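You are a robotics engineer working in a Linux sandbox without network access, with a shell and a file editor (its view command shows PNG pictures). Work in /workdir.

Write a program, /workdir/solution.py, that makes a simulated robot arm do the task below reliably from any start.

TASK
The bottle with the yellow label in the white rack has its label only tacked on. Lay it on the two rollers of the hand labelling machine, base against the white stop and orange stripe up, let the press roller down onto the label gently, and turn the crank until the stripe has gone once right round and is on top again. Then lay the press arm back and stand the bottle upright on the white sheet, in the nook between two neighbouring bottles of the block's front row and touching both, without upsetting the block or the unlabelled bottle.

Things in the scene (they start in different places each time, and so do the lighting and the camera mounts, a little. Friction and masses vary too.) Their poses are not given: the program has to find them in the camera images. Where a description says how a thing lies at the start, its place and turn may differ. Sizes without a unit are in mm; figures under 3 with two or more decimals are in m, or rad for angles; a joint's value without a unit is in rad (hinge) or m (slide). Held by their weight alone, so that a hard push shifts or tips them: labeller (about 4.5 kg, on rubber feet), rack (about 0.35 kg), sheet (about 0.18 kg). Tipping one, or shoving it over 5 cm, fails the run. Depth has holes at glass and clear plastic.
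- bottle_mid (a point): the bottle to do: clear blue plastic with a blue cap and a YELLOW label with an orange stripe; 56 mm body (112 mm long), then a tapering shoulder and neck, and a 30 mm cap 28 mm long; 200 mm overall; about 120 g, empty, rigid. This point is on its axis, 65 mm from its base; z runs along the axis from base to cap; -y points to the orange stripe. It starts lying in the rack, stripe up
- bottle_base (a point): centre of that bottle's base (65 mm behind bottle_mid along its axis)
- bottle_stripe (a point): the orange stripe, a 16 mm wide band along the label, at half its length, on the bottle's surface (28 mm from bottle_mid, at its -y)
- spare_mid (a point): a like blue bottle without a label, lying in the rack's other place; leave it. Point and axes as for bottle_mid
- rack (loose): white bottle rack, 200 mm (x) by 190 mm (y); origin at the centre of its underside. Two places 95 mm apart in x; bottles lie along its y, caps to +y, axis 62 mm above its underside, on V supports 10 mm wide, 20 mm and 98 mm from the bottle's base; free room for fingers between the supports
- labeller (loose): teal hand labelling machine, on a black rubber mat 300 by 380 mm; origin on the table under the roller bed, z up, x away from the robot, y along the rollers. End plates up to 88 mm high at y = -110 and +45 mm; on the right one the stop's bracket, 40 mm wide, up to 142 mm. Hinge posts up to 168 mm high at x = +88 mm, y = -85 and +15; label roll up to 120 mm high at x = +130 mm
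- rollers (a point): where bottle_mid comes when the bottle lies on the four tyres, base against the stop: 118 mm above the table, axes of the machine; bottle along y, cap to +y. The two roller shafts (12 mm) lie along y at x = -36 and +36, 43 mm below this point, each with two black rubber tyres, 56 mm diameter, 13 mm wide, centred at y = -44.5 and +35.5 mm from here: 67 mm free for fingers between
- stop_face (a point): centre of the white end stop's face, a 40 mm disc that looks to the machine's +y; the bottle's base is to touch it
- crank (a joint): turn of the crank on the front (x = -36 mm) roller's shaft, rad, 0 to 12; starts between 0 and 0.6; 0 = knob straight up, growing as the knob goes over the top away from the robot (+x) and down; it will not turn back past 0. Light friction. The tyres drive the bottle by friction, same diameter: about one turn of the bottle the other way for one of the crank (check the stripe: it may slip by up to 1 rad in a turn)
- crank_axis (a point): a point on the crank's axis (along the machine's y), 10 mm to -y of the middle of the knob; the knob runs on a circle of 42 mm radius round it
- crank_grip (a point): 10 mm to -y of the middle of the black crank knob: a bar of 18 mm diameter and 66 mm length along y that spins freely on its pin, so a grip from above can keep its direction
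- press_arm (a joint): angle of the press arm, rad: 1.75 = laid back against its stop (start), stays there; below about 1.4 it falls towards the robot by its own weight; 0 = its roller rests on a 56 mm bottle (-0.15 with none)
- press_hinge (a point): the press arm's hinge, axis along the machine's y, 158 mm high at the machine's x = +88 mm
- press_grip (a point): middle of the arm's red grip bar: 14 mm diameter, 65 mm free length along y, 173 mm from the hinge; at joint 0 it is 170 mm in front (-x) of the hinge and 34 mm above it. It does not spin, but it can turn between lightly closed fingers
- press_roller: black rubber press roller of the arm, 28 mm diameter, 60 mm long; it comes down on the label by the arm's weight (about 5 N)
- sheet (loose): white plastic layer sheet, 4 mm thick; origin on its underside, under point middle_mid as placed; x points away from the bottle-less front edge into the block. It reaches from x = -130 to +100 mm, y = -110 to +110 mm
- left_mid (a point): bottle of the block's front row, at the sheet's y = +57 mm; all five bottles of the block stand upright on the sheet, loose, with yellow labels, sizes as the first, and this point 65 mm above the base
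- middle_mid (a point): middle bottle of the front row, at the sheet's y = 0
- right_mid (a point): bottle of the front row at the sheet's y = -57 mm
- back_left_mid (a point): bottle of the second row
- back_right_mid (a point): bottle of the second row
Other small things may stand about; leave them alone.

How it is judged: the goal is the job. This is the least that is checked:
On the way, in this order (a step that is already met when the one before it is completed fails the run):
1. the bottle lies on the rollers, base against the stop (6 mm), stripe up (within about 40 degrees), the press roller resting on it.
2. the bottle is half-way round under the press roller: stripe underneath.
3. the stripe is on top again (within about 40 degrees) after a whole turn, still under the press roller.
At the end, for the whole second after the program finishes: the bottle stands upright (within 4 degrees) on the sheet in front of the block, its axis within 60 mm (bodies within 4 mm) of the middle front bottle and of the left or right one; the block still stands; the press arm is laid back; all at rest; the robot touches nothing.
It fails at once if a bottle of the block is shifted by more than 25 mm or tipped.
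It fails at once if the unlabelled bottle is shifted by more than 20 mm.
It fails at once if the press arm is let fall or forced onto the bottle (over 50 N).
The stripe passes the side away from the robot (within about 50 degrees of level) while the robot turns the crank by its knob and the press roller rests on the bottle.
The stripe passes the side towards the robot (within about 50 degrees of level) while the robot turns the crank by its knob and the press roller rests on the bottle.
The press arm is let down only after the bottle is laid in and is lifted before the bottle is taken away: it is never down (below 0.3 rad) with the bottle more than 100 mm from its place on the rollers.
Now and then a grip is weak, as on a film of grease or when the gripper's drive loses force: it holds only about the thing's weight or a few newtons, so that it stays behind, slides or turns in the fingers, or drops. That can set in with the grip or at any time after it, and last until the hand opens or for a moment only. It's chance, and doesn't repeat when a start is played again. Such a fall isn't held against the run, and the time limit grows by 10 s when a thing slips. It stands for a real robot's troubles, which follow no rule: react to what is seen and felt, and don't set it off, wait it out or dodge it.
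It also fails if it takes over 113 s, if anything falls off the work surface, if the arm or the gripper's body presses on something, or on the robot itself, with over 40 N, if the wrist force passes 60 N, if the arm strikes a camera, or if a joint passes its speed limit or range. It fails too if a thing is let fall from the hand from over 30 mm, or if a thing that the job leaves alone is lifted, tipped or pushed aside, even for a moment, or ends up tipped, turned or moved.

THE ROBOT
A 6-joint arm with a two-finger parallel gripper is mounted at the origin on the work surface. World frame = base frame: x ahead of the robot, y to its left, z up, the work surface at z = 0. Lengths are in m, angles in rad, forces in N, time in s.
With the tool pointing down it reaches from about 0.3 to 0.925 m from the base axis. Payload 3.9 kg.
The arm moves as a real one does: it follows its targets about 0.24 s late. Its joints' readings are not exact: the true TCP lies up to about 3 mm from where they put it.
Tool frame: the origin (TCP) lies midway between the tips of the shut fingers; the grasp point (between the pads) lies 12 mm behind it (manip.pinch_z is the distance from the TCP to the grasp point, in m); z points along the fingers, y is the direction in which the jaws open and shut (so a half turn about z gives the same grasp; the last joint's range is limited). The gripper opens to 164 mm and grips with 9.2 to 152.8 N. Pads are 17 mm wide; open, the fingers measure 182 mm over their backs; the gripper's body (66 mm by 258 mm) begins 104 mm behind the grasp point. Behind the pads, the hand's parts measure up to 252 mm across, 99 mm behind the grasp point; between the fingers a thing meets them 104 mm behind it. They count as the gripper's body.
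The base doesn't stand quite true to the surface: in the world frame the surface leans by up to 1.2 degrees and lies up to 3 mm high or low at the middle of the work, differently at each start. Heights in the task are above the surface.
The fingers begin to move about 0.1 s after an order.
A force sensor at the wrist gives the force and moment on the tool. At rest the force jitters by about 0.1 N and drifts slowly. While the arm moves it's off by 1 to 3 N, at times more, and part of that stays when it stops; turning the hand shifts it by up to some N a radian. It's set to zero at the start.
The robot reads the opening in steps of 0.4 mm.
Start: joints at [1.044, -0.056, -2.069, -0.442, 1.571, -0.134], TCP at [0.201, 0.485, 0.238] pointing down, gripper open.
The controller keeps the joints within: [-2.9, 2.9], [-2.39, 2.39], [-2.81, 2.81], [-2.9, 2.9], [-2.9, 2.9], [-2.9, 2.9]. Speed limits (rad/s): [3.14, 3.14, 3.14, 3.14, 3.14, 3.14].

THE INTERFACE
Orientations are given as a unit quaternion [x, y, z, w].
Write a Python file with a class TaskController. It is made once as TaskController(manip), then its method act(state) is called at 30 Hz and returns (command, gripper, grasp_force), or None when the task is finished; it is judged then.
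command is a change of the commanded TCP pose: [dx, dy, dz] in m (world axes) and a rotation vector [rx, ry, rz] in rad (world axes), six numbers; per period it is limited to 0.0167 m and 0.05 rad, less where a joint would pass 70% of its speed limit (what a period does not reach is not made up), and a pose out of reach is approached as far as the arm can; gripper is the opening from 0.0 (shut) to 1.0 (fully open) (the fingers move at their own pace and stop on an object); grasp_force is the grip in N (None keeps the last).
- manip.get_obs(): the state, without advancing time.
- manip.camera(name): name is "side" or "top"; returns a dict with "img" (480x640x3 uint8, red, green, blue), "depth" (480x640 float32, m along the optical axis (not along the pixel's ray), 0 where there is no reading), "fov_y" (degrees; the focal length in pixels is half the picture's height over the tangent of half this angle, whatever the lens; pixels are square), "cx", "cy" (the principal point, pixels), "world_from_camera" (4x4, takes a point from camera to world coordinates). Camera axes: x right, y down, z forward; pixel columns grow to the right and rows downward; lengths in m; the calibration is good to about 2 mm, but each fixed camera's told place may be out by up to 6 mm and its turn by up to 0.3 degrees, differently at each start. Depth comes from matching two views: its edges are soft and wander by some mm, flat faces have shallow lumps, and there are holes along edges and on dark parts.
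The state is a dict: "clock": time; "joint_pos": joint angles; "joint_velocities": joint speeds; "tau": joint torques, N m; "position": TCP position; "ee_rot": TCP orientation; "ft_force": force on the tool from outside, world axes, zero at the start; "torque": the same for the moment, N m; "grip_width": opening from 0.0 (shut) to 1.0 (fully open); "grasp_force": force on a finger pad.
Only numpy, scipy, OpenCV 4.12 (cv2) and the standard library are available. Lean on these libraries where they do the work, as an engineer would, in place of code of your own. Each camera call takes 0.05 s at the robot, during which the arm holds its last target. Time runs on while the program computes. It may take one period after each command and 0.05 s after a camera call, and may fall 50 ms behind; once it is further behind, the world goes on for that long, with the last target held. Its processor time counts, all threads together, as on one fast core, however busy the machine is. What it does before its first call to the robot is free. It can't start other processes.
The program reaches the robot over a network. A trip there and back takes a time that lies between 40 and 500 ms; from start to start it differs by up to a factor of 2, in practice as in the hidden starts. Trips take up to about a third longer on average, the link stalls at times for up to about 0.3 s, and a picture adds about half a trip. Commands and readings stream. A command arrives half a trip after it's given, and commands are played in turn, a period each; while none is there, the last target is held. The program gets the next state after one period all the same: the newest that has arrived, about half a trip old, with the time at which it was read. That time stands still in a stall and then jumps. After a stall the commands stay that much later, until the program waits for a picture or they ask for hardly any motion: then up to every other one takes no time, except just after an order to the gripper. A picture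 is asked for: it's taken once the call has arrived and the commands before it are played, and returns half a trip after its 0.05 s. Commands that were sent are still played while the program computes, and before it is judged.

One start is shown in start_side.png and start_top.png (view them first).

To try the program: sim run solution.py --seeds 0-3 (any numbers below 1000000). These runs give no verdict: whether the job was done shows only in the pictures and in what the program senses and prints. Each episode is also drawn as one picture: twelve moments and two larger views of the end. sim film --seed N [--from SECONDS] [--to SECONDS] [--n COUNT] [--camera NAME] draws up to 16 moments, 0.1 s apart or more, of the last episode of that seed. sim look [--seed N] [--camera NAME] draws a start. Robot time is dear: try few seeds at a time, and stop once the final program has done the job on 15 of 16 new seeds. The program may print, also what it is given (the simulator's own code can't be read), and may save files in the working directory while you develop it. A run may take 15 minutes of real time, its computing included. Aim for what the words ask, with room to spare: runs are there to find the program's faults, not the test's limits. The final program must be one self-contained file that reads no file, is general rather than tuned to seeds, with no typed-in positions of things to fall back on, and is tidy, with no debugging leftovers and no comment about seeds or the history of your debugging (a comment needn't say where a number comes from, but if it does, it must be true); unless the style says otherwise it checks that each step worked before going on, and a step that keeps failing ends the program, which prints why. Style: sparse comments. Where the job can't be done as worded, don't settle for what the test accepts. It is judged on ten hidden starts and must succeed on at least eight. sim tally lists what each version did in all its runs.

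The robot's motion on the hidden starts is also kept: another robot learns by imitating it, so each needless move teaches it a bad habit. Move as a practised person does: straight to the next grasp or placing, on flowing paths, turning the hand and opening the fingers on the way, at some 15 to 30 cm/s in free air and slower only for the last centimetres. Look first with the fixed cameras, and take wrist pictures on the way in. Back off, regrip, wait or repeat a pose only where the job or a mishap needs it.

View /workdir/start_side.png

View /workdir/start_top.png

```bash
cd /workdir; ls -la; sim --help; sim run --help; sim look --help; sim film --help; nproc; python3 -c "import numpy, scipy, cv2; print(numpy.__version__, scipy.__version__, cv2.__version__)"; python3 -c "import matplotlib"
```

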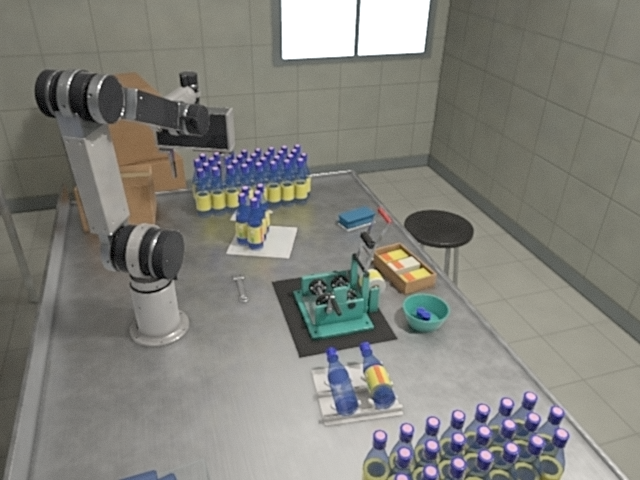

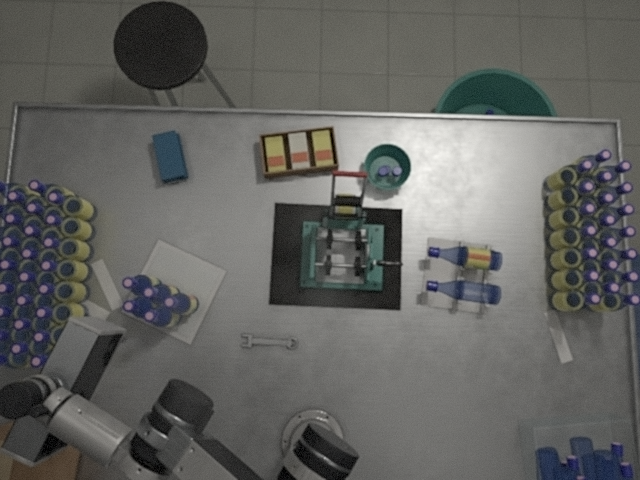

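```text
total 864
drwxr-xr-x  3 agent agent   4096 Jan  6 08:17 .
drwxr-xr-x 23 root  root    4096 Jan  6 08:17 ..
drwxr-xr-x  2 agent agent   4096 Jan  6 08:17 pics
-rw-r--r--  1 agent agent 423960 Jan  1  1970 start_side.png
-rw-r--r--  1 agent agent 445645 Jan  1  1970 start_top.png
usage: sim [-h] {run,look,film,tally} ...

positional arguments:
  {run,look,film,tally}

options:
  -h, --help            show this help message and exit
usage: sim run [-h] [--seeds SEEDS] [--film] program

positional arguments:
  program

options:
  -h, --help     show this help message and exit
  --seeds SEEDS
  --film
usage: sim look [-h] [--seed SEED] [--camera CAMERA]

options:
  -h, --help       show this help message and exit
  --seed SEED
  --camera CAMERA
usage: sim film [-h] [--seed SEED] [--from START] [--to STOP] [--n N]
                [--camera CAMERA]

options:
  -h, --help       show this help message and exit
  --seed SEED
  --from START
  --to STOP
  --n N
  --camera CAMERA
4
2.3.5 1.16.1 4.12.0
Traceback (most recent call last):
  File "<string>", line 1, in <module>
    import matplotlib
ModuleNotFoundError: No module named 'matplotlib'
```

```bash
cd /workdir; for s in 1 2 3; do sim look --seed $s; done; sim look --seed 1 --camera wrist; ls pics; sim tally
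```

```text
picture: /workdir/pics/look_1.png
picture: /workdir/pics/look_2.png
picture: /workdir/pics/look_3.png
look_1.png
look_2.png
look_3.png
no runs yet
refused: cameras: side, top
```

View /workdir/pics/look_1.png

View /workdir/pics/look_2.png

View /workdir/pics/look_3.png

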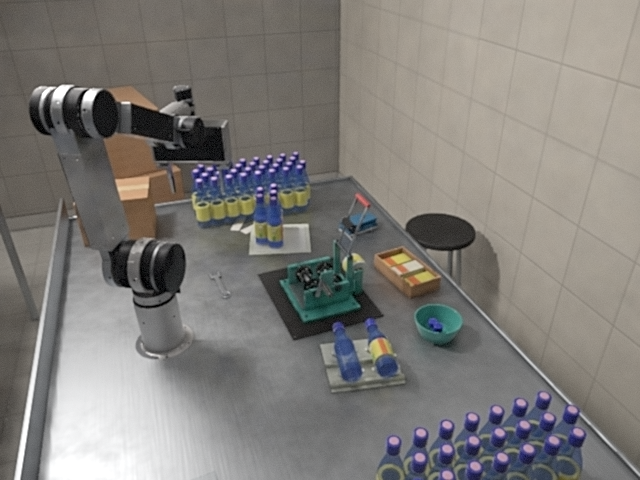

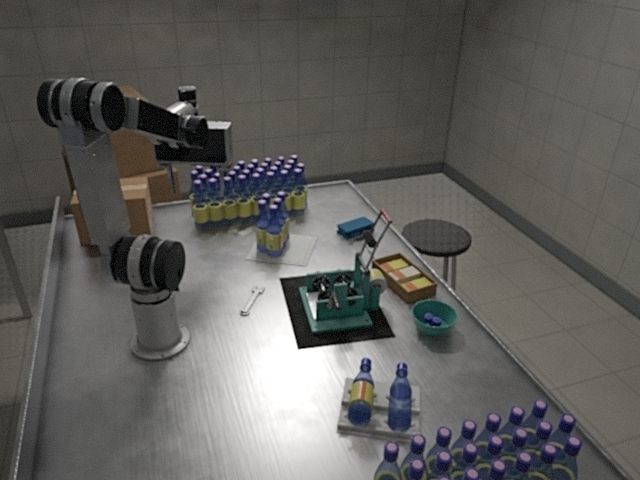

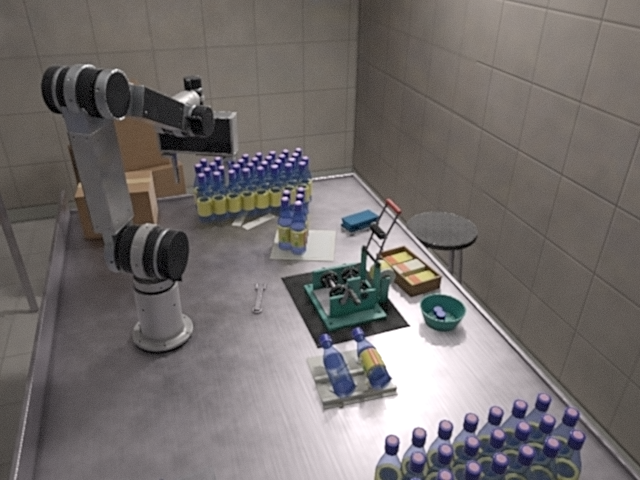

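```bash
cd /workdir; mkdir -p data dev; cat > dev/cap.py <<'E'
import numpy as np, pickle, os, time, glob
class TaskController:
    def __init__(s, manip):
        s.m=manip
        print([a for a in dir(manip) if not a.startswith('_')], manip.pinch_z)
    def act(s, st):
        d={'st':st}
        for k in range(2):
            for n in ('top','side'):
                d[n+str(k)]=s.m.camera(n)
                print(n, s.m.get_obs()['clock'])
        i=len(glob.glob('/workdir/data/cap_*.pkl'))
        pickle.dump(d,open('/workdir/data/cap_%d_%d.pkl'%(i,os.getpid()),'wb'))
        print(i, st)
        return None
E
time sim run dev/cap.py --seeds 0-1; ls data pics
```

```text
seed 0: ran (2.33 s)
  peaks (forces smoothed over 0.04 s; joint_speed as a share of its limit): {'wrist_N': 0.04, 'joint_speed': 0.0}
  printed:
    ['MotionError', 'camera', 'get_obs', 'pinch_z'] 0.0115
    top 0.1917
    side 0.4417
    top 0.7167
    side 0.9667
    1 {'clock': 0.0, 'joint_pos': array([ 1.04377344, -0.05624831, -2.0694892 , -0.44136907,  1.57080144,
           -0.13427127]), 'joint_velocities': array([ 0.00075113, -0.00070514, -0.00128334, -0.00081411, -0.00125814,
            0.00015866]), 'tau': array([-7.13055686e-02, -3.14170382e+01,  2.94425080e+01, -7.78664799e+00,
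           -1.26764120e-02,  5.64897626e-03]), 'position': array([0.20078422, 0.48467045, 0.23805594]), 'ee_rot': array([ 8.31484085e-01,  5.55548312e-01, -4.84214509e-04,  2.33903137e-04]), 'ft_force': array([0., 0., 0.]), 'torque': array([-5.19305724e-05, -7.30679744e-04,  4.41995776e-04]), 'grasp_force': 0.0, 'grip_width': 0.9994879921979763}
seed 1: ran (2.88 s)
  peaks (forces smoothed over 0.04 s; joint_speed as a share of its limit): {'wrist_N': 0.03, 'joint_speed': 0.0}
  printed:
    ['MotionError', 'camera', 'get_obs', 'pinch_z'] 0.0115
    top 0.2667
    side 0.6667
    top 1.0917
    side 1.4583
    0 {'clock': 0.0, 'joint_pos': array([ 1.0438116 , -0.05621036, -2.06895425, -0.44139524,  1.57081416,
           -0.13418338]), 'joint_velocities': array([-2.61035148e-04, -9.61554022e-05, -6.67356361e-04, -4.28948468e-04,
            8.25273859e-04,  8.60155129e-04]), 'tau': array([-4.43678851e-01, -3.06679160e+01,  3.33946610e+01, -7.84659721e+00,
           -2.08712700e-02,  1.30714242e-02]), 'position': array([0.20088884, 0.48489741, 0.23833292]), 'ee_rot': array([ 8.31497989e-01,  5.55527693e-01, -2.52004927e-04,  1.13307500e-04]), 'ft_force': array([0., 0., 0.]), 'torque': array([0.00846899, 0.00564567, 0.00319121]), 'grasp_force': 0.0, 'grip_width': 0.9994879921979763}
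2 run
data:
cap_0_1075.pkl
cap_1_1074.pkl

pics:
look_1.png
look_2.png
look_3.png

real	0m7.305s
user	0m0.025s
sys	0m0.004s
```

```bash
cd /workdir; sim run dev/cap.py --seeds 2-13 | grep -E "seed|top|side" | head -70; ls data; cat > dev/v.py <<'E'
import pickle,glob,cv2,numpy as np
np.set_printoptions(precision=4,suppress=True)
f=sorted(glob.glob('data/cap_*.pkl'))
d=pickle.load(open(f[0],'rb'))
for n in('top0','side0'):
    c=d[n]; print({k:v for k,v in c.items() if k not in('img','depth')})
    dep=c['depth']; 
    F=240/np.tan(np.radians(c['fov_y'])/2)
    v,u=np.mgrid[:480,:640]
    P=np.stack([(u-c['cx'])/F*dep,(v-c['cy'])/F*dep,dep],-1)@c['world_from_camera'][:3,:3].T+c['world_from_camera'][:3,3]
    z=P[...,2]
    im=cv2.applyColorMap(np.clip((z+0.02)/0.3*255,0,255).astype('u1'),cv2.COLORMAP_TURBO); im[dep==0]=0
    if n=='top0': sl=np.s_[130:370,100:530]
    else: sl=np.s_[170:440,200:460]
    k=3 if n=='top0' else 3
    a=cv2.resize(c['img'][sl][...,::-1],None,fx=k,fy=k,interpolation=cv2.INTER_CUBIC);b=cv2.resize(im[sl],None,fx=k,fy=k,interpolation=cv2.INTER_NEAREST)
    cv2.imwrite('pics/v_%s.png'%n,np.concatenate([a,b],0 if n=='top0' else 1))
E
python3 dev/v.py
```

View /workdir/pics/v_top0.png

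View /workdir/pics/v_side0.png

```text
seed 2: ran (2.42 s)
    top 0.25
    side 0.5
    top 0.7833
    side 1.05
seed 3: ran (2.31 s)
    top 0.1833
    side 0.425
    top 0.6833
    side 0.9417
seed 4: ran (2.38 s)
    top 0.2083
    side 0.4667
    top 0.7167
    side 0.9833
seed 5: ran (2.69 s)
    top 0.4333
    side 0.7167
    top 1.0083
    side 1.3083
seed 6: ran (2.64 s)
    top 0.175
    side 0.5167
    top 0.8083
    side 1.2667
seed 7: ran (2.28 s)
    top 0.1667
    side 0.4167
    top 0.675
    side 0.9
seed 8: ran (2.59 s)
    top 0.25
    side 0.5583
    top 0.8917
    side 1.2083
seed 9: ran (2.68 s)
    top 0.2333
    side 0.5667
    top 0.925
    side 1.2917
seed 10: ran (2.51 s)
    top 0.2333
    side 0.5167
    top 0.8333
    side 1.125
seed 11: ran (2.48 s)
    top 0.225
    side 0.5
    top 0.775
    side 1.1
seed 12: ran (2.85 s)
    top 0.25
    side 0.6667
    top 1.05
    side 1.4417
seed 13: ran (2.54 s)
    top 0.1833
    side 0.525
    top 0.8417
    side 1.1583
cap_0_1075.pkl
cap_10_3003.pkl
cap_11_2947.pkl
cap_12_3107.pkl
cap_13_3104.pkl
cap_1_1074.pkl
cap_2_1499.pkl
cap_3_1498.pkl
cap_4_1503.pkl
cap_5_1500.pkl
cap_6_2261.pkl
cap_7_2258.pkl
cap_8_2304.pkl
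cap_9_2307.pkl
{'fov_y': 52.04105876375279, 'cx': 323.96402889984734, 'cy': 246.0772892761845, 'world_from_camera': array([[ 0.0146, -0.992 ,  0.1255,  0.3667],
       [-0.9996, -0.0177, -0.0233,  0.0109],
       [ 0.0254, -0.1251, -0.9918,  1.3951],
       [ 0.    ,  0.    ,  0.    ,  1.    ]])}
{'fov_y': 47.966389572399684, 'cx': 324.1165188744906, 'cy': 250.8524100306941, 'world_from_camera': array([[ 0.9441, -0.1909,  0.2686,  0.0677],
       [-0.3288, -0.4913,  0.8066, -1.3144],
       [-0.022 , -0.8498, -0.5266,  1.0587],
       [ 0.    ,  0.    ,  0.    ,  1.    ]])}
```

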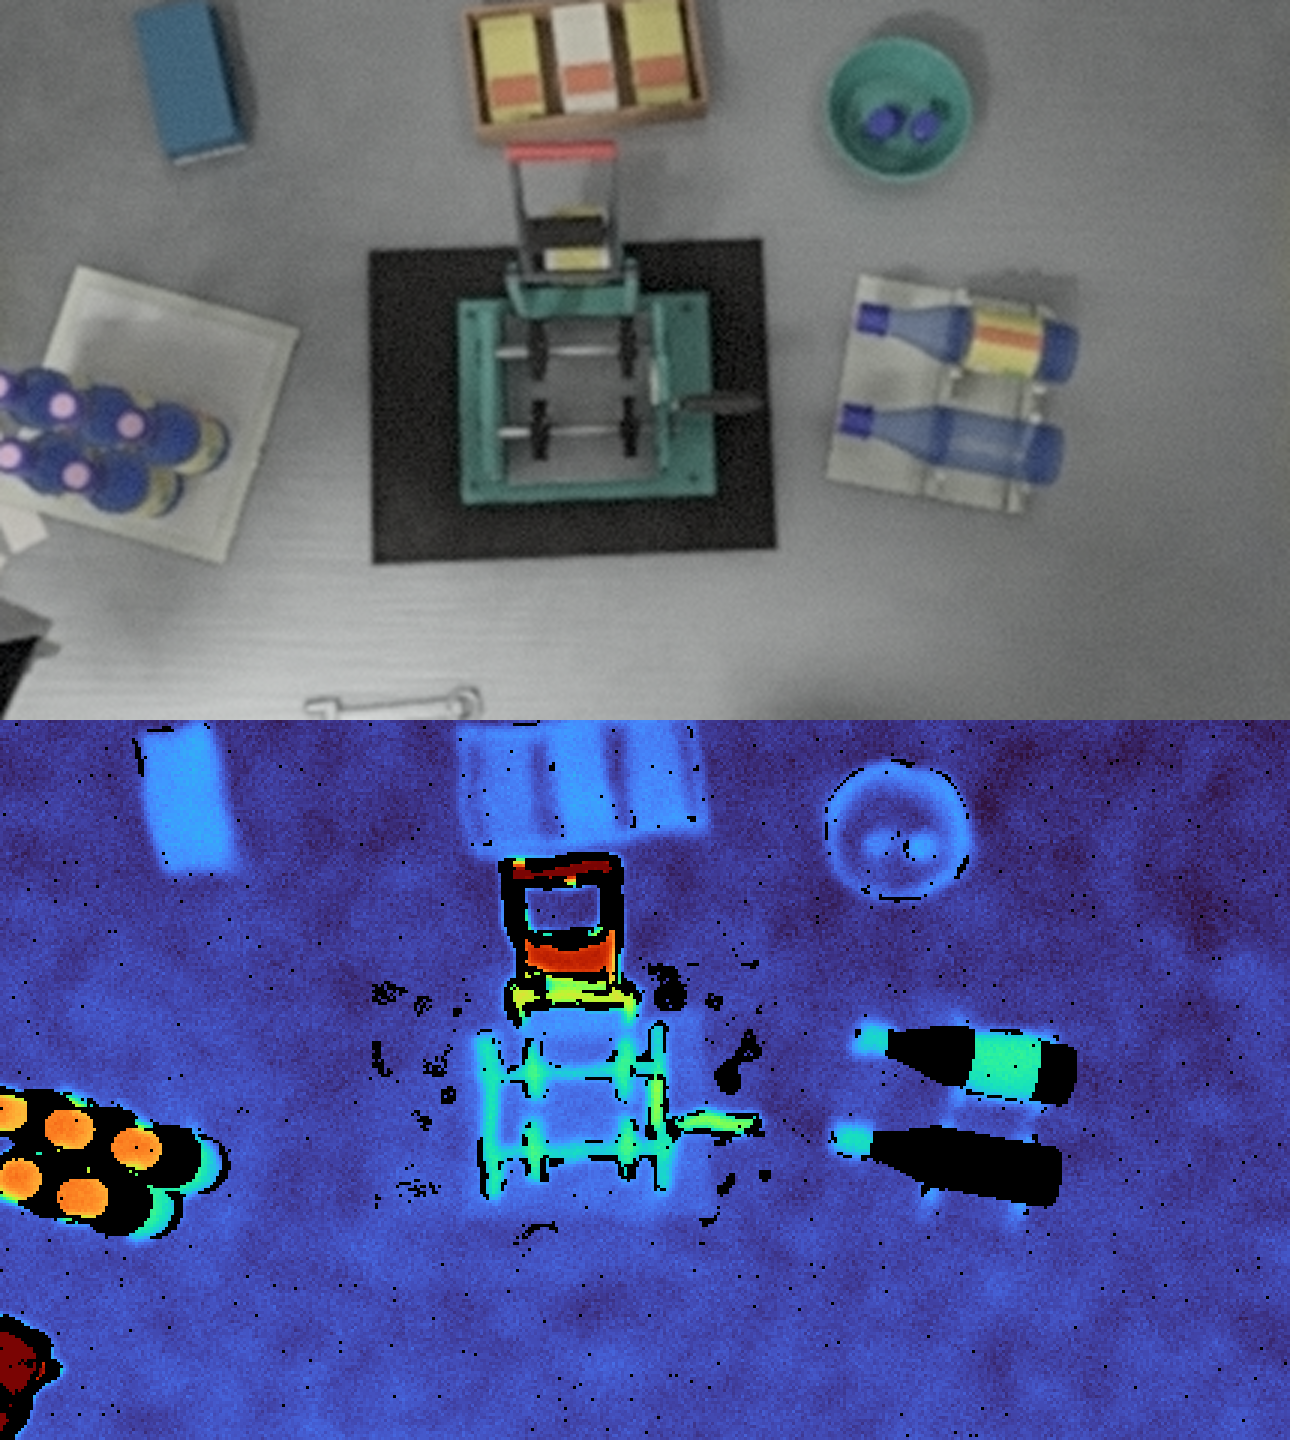

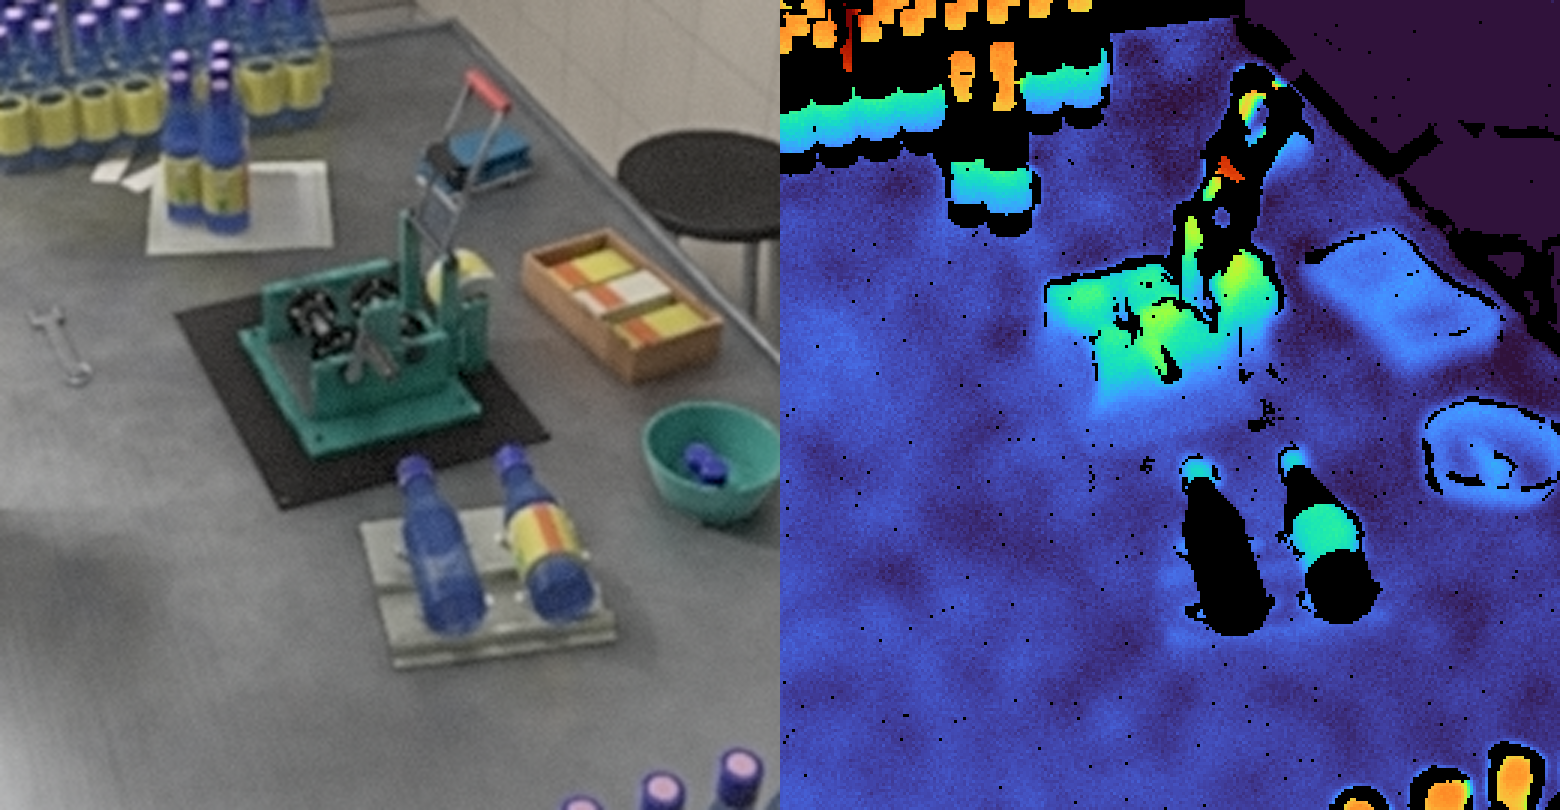

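```bash
cd /workdir; cat > dev/v2.py <<'E'
import pickle,glob,cv2,numpy as np
np.set_printoptions(precision=3,suppress=True)
f=sorted(glob.glob('data/cap_*.pkl'),key=lambda s:int(s.split('_')[1]))
T=[];S=[]
for x in f:
    d=pickle.load(open(x,'rb'))
    T.append(cv2.resize(d['top0']['img'][120:390,70:550,::-1],None,fx=1.3,fy=1.3,interpolation=cv2.INTER_CUBIC))
    S.append(cv2.resize(d['side0']['img'][170:450,200:470,::-1],None,fx=1.5,fy=1.5,interpolation=cv2.INTER_CUBIC))
    print(d['top0']['world_from_camera'][:3,3],d['top0']['fov_y'],d['side0']['world_from_camera'][:3,3],d['side0']['fov_y'])
T+=[T[0]*0];S+=[S[0]*0]*2
cv2.imwrite('pics/allT.png',np.vstack([np.hstack(T[i:i+3]) for i in range(0,15,3)]))
cv2.imwrite('pics/allS.png',np.vstack([np.hstack(S[i:i+4]) for i in range(0,16,4)]))
E
python3 dev/v2.py
```

View /workdir/pics/allT.png

View /workdir/pics/allS.png

```text
[0.367 0.011 1.395] 52.04105876375279 [ 0.068 -1.314  1.059] 47.966389572399684
[ 0.345 -0.027  1.413] 52.04105876375279 [ 0.034 -1.325  1.042] 47.966389572399684
[ 0.342 -0.031  1.421] 52.04105876375279 [ 0.031 -1.308  1.028] 47.966389572399684
[ 0.337 -0.039  1.392] 52.04105876375279 [ 0.032 -1.319  1.038] 47.966389572399684
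[ 0.377 -0.015  1.421] 52.04105876375279 [ 0.039 -1.3    1.061] 47.966389572399684
[ 0.348 -0.036  1.423] 52.04105876375279 [ 0.041 -1.334  1.045] 47.966389572399684
[ 0.315 -0.034  1.4  ] 52.04105876375279 [ 0.017 -1.336  1.023] 47.966389572399684
[ 0.359 -0.012  1.396] 52.04105876375279 [ 0.05  -1.293  1.045] 47.966389572399684
[0.354 0.005 1.428] 52.04105876375279 [ 0.066 -1.293  1.054] 47.966389572399684
[ 0.377 -0.006  1.411] 52.04105876375279 [ 0.04  -1.284  1.067] 47.966389572399684
[ 0.344 -0.001  1.423] 52.04105876375279 [ 0.042 -1.32   1.061] 47.966389572399684
[ 0.359 -0.029  1.417] 52.04105876375279 [ 0.059 -1.298  1.045] 47.966389572399684
[ 0.384 -0.009  1.423] 52.04105876375279 [ 0.069 -1.318  1.058] 47.966389572399684
[0.334 0.016 1.397] 52.04105876375279 [ 0.037 -1.282  1.076] 47.966389572399684
```

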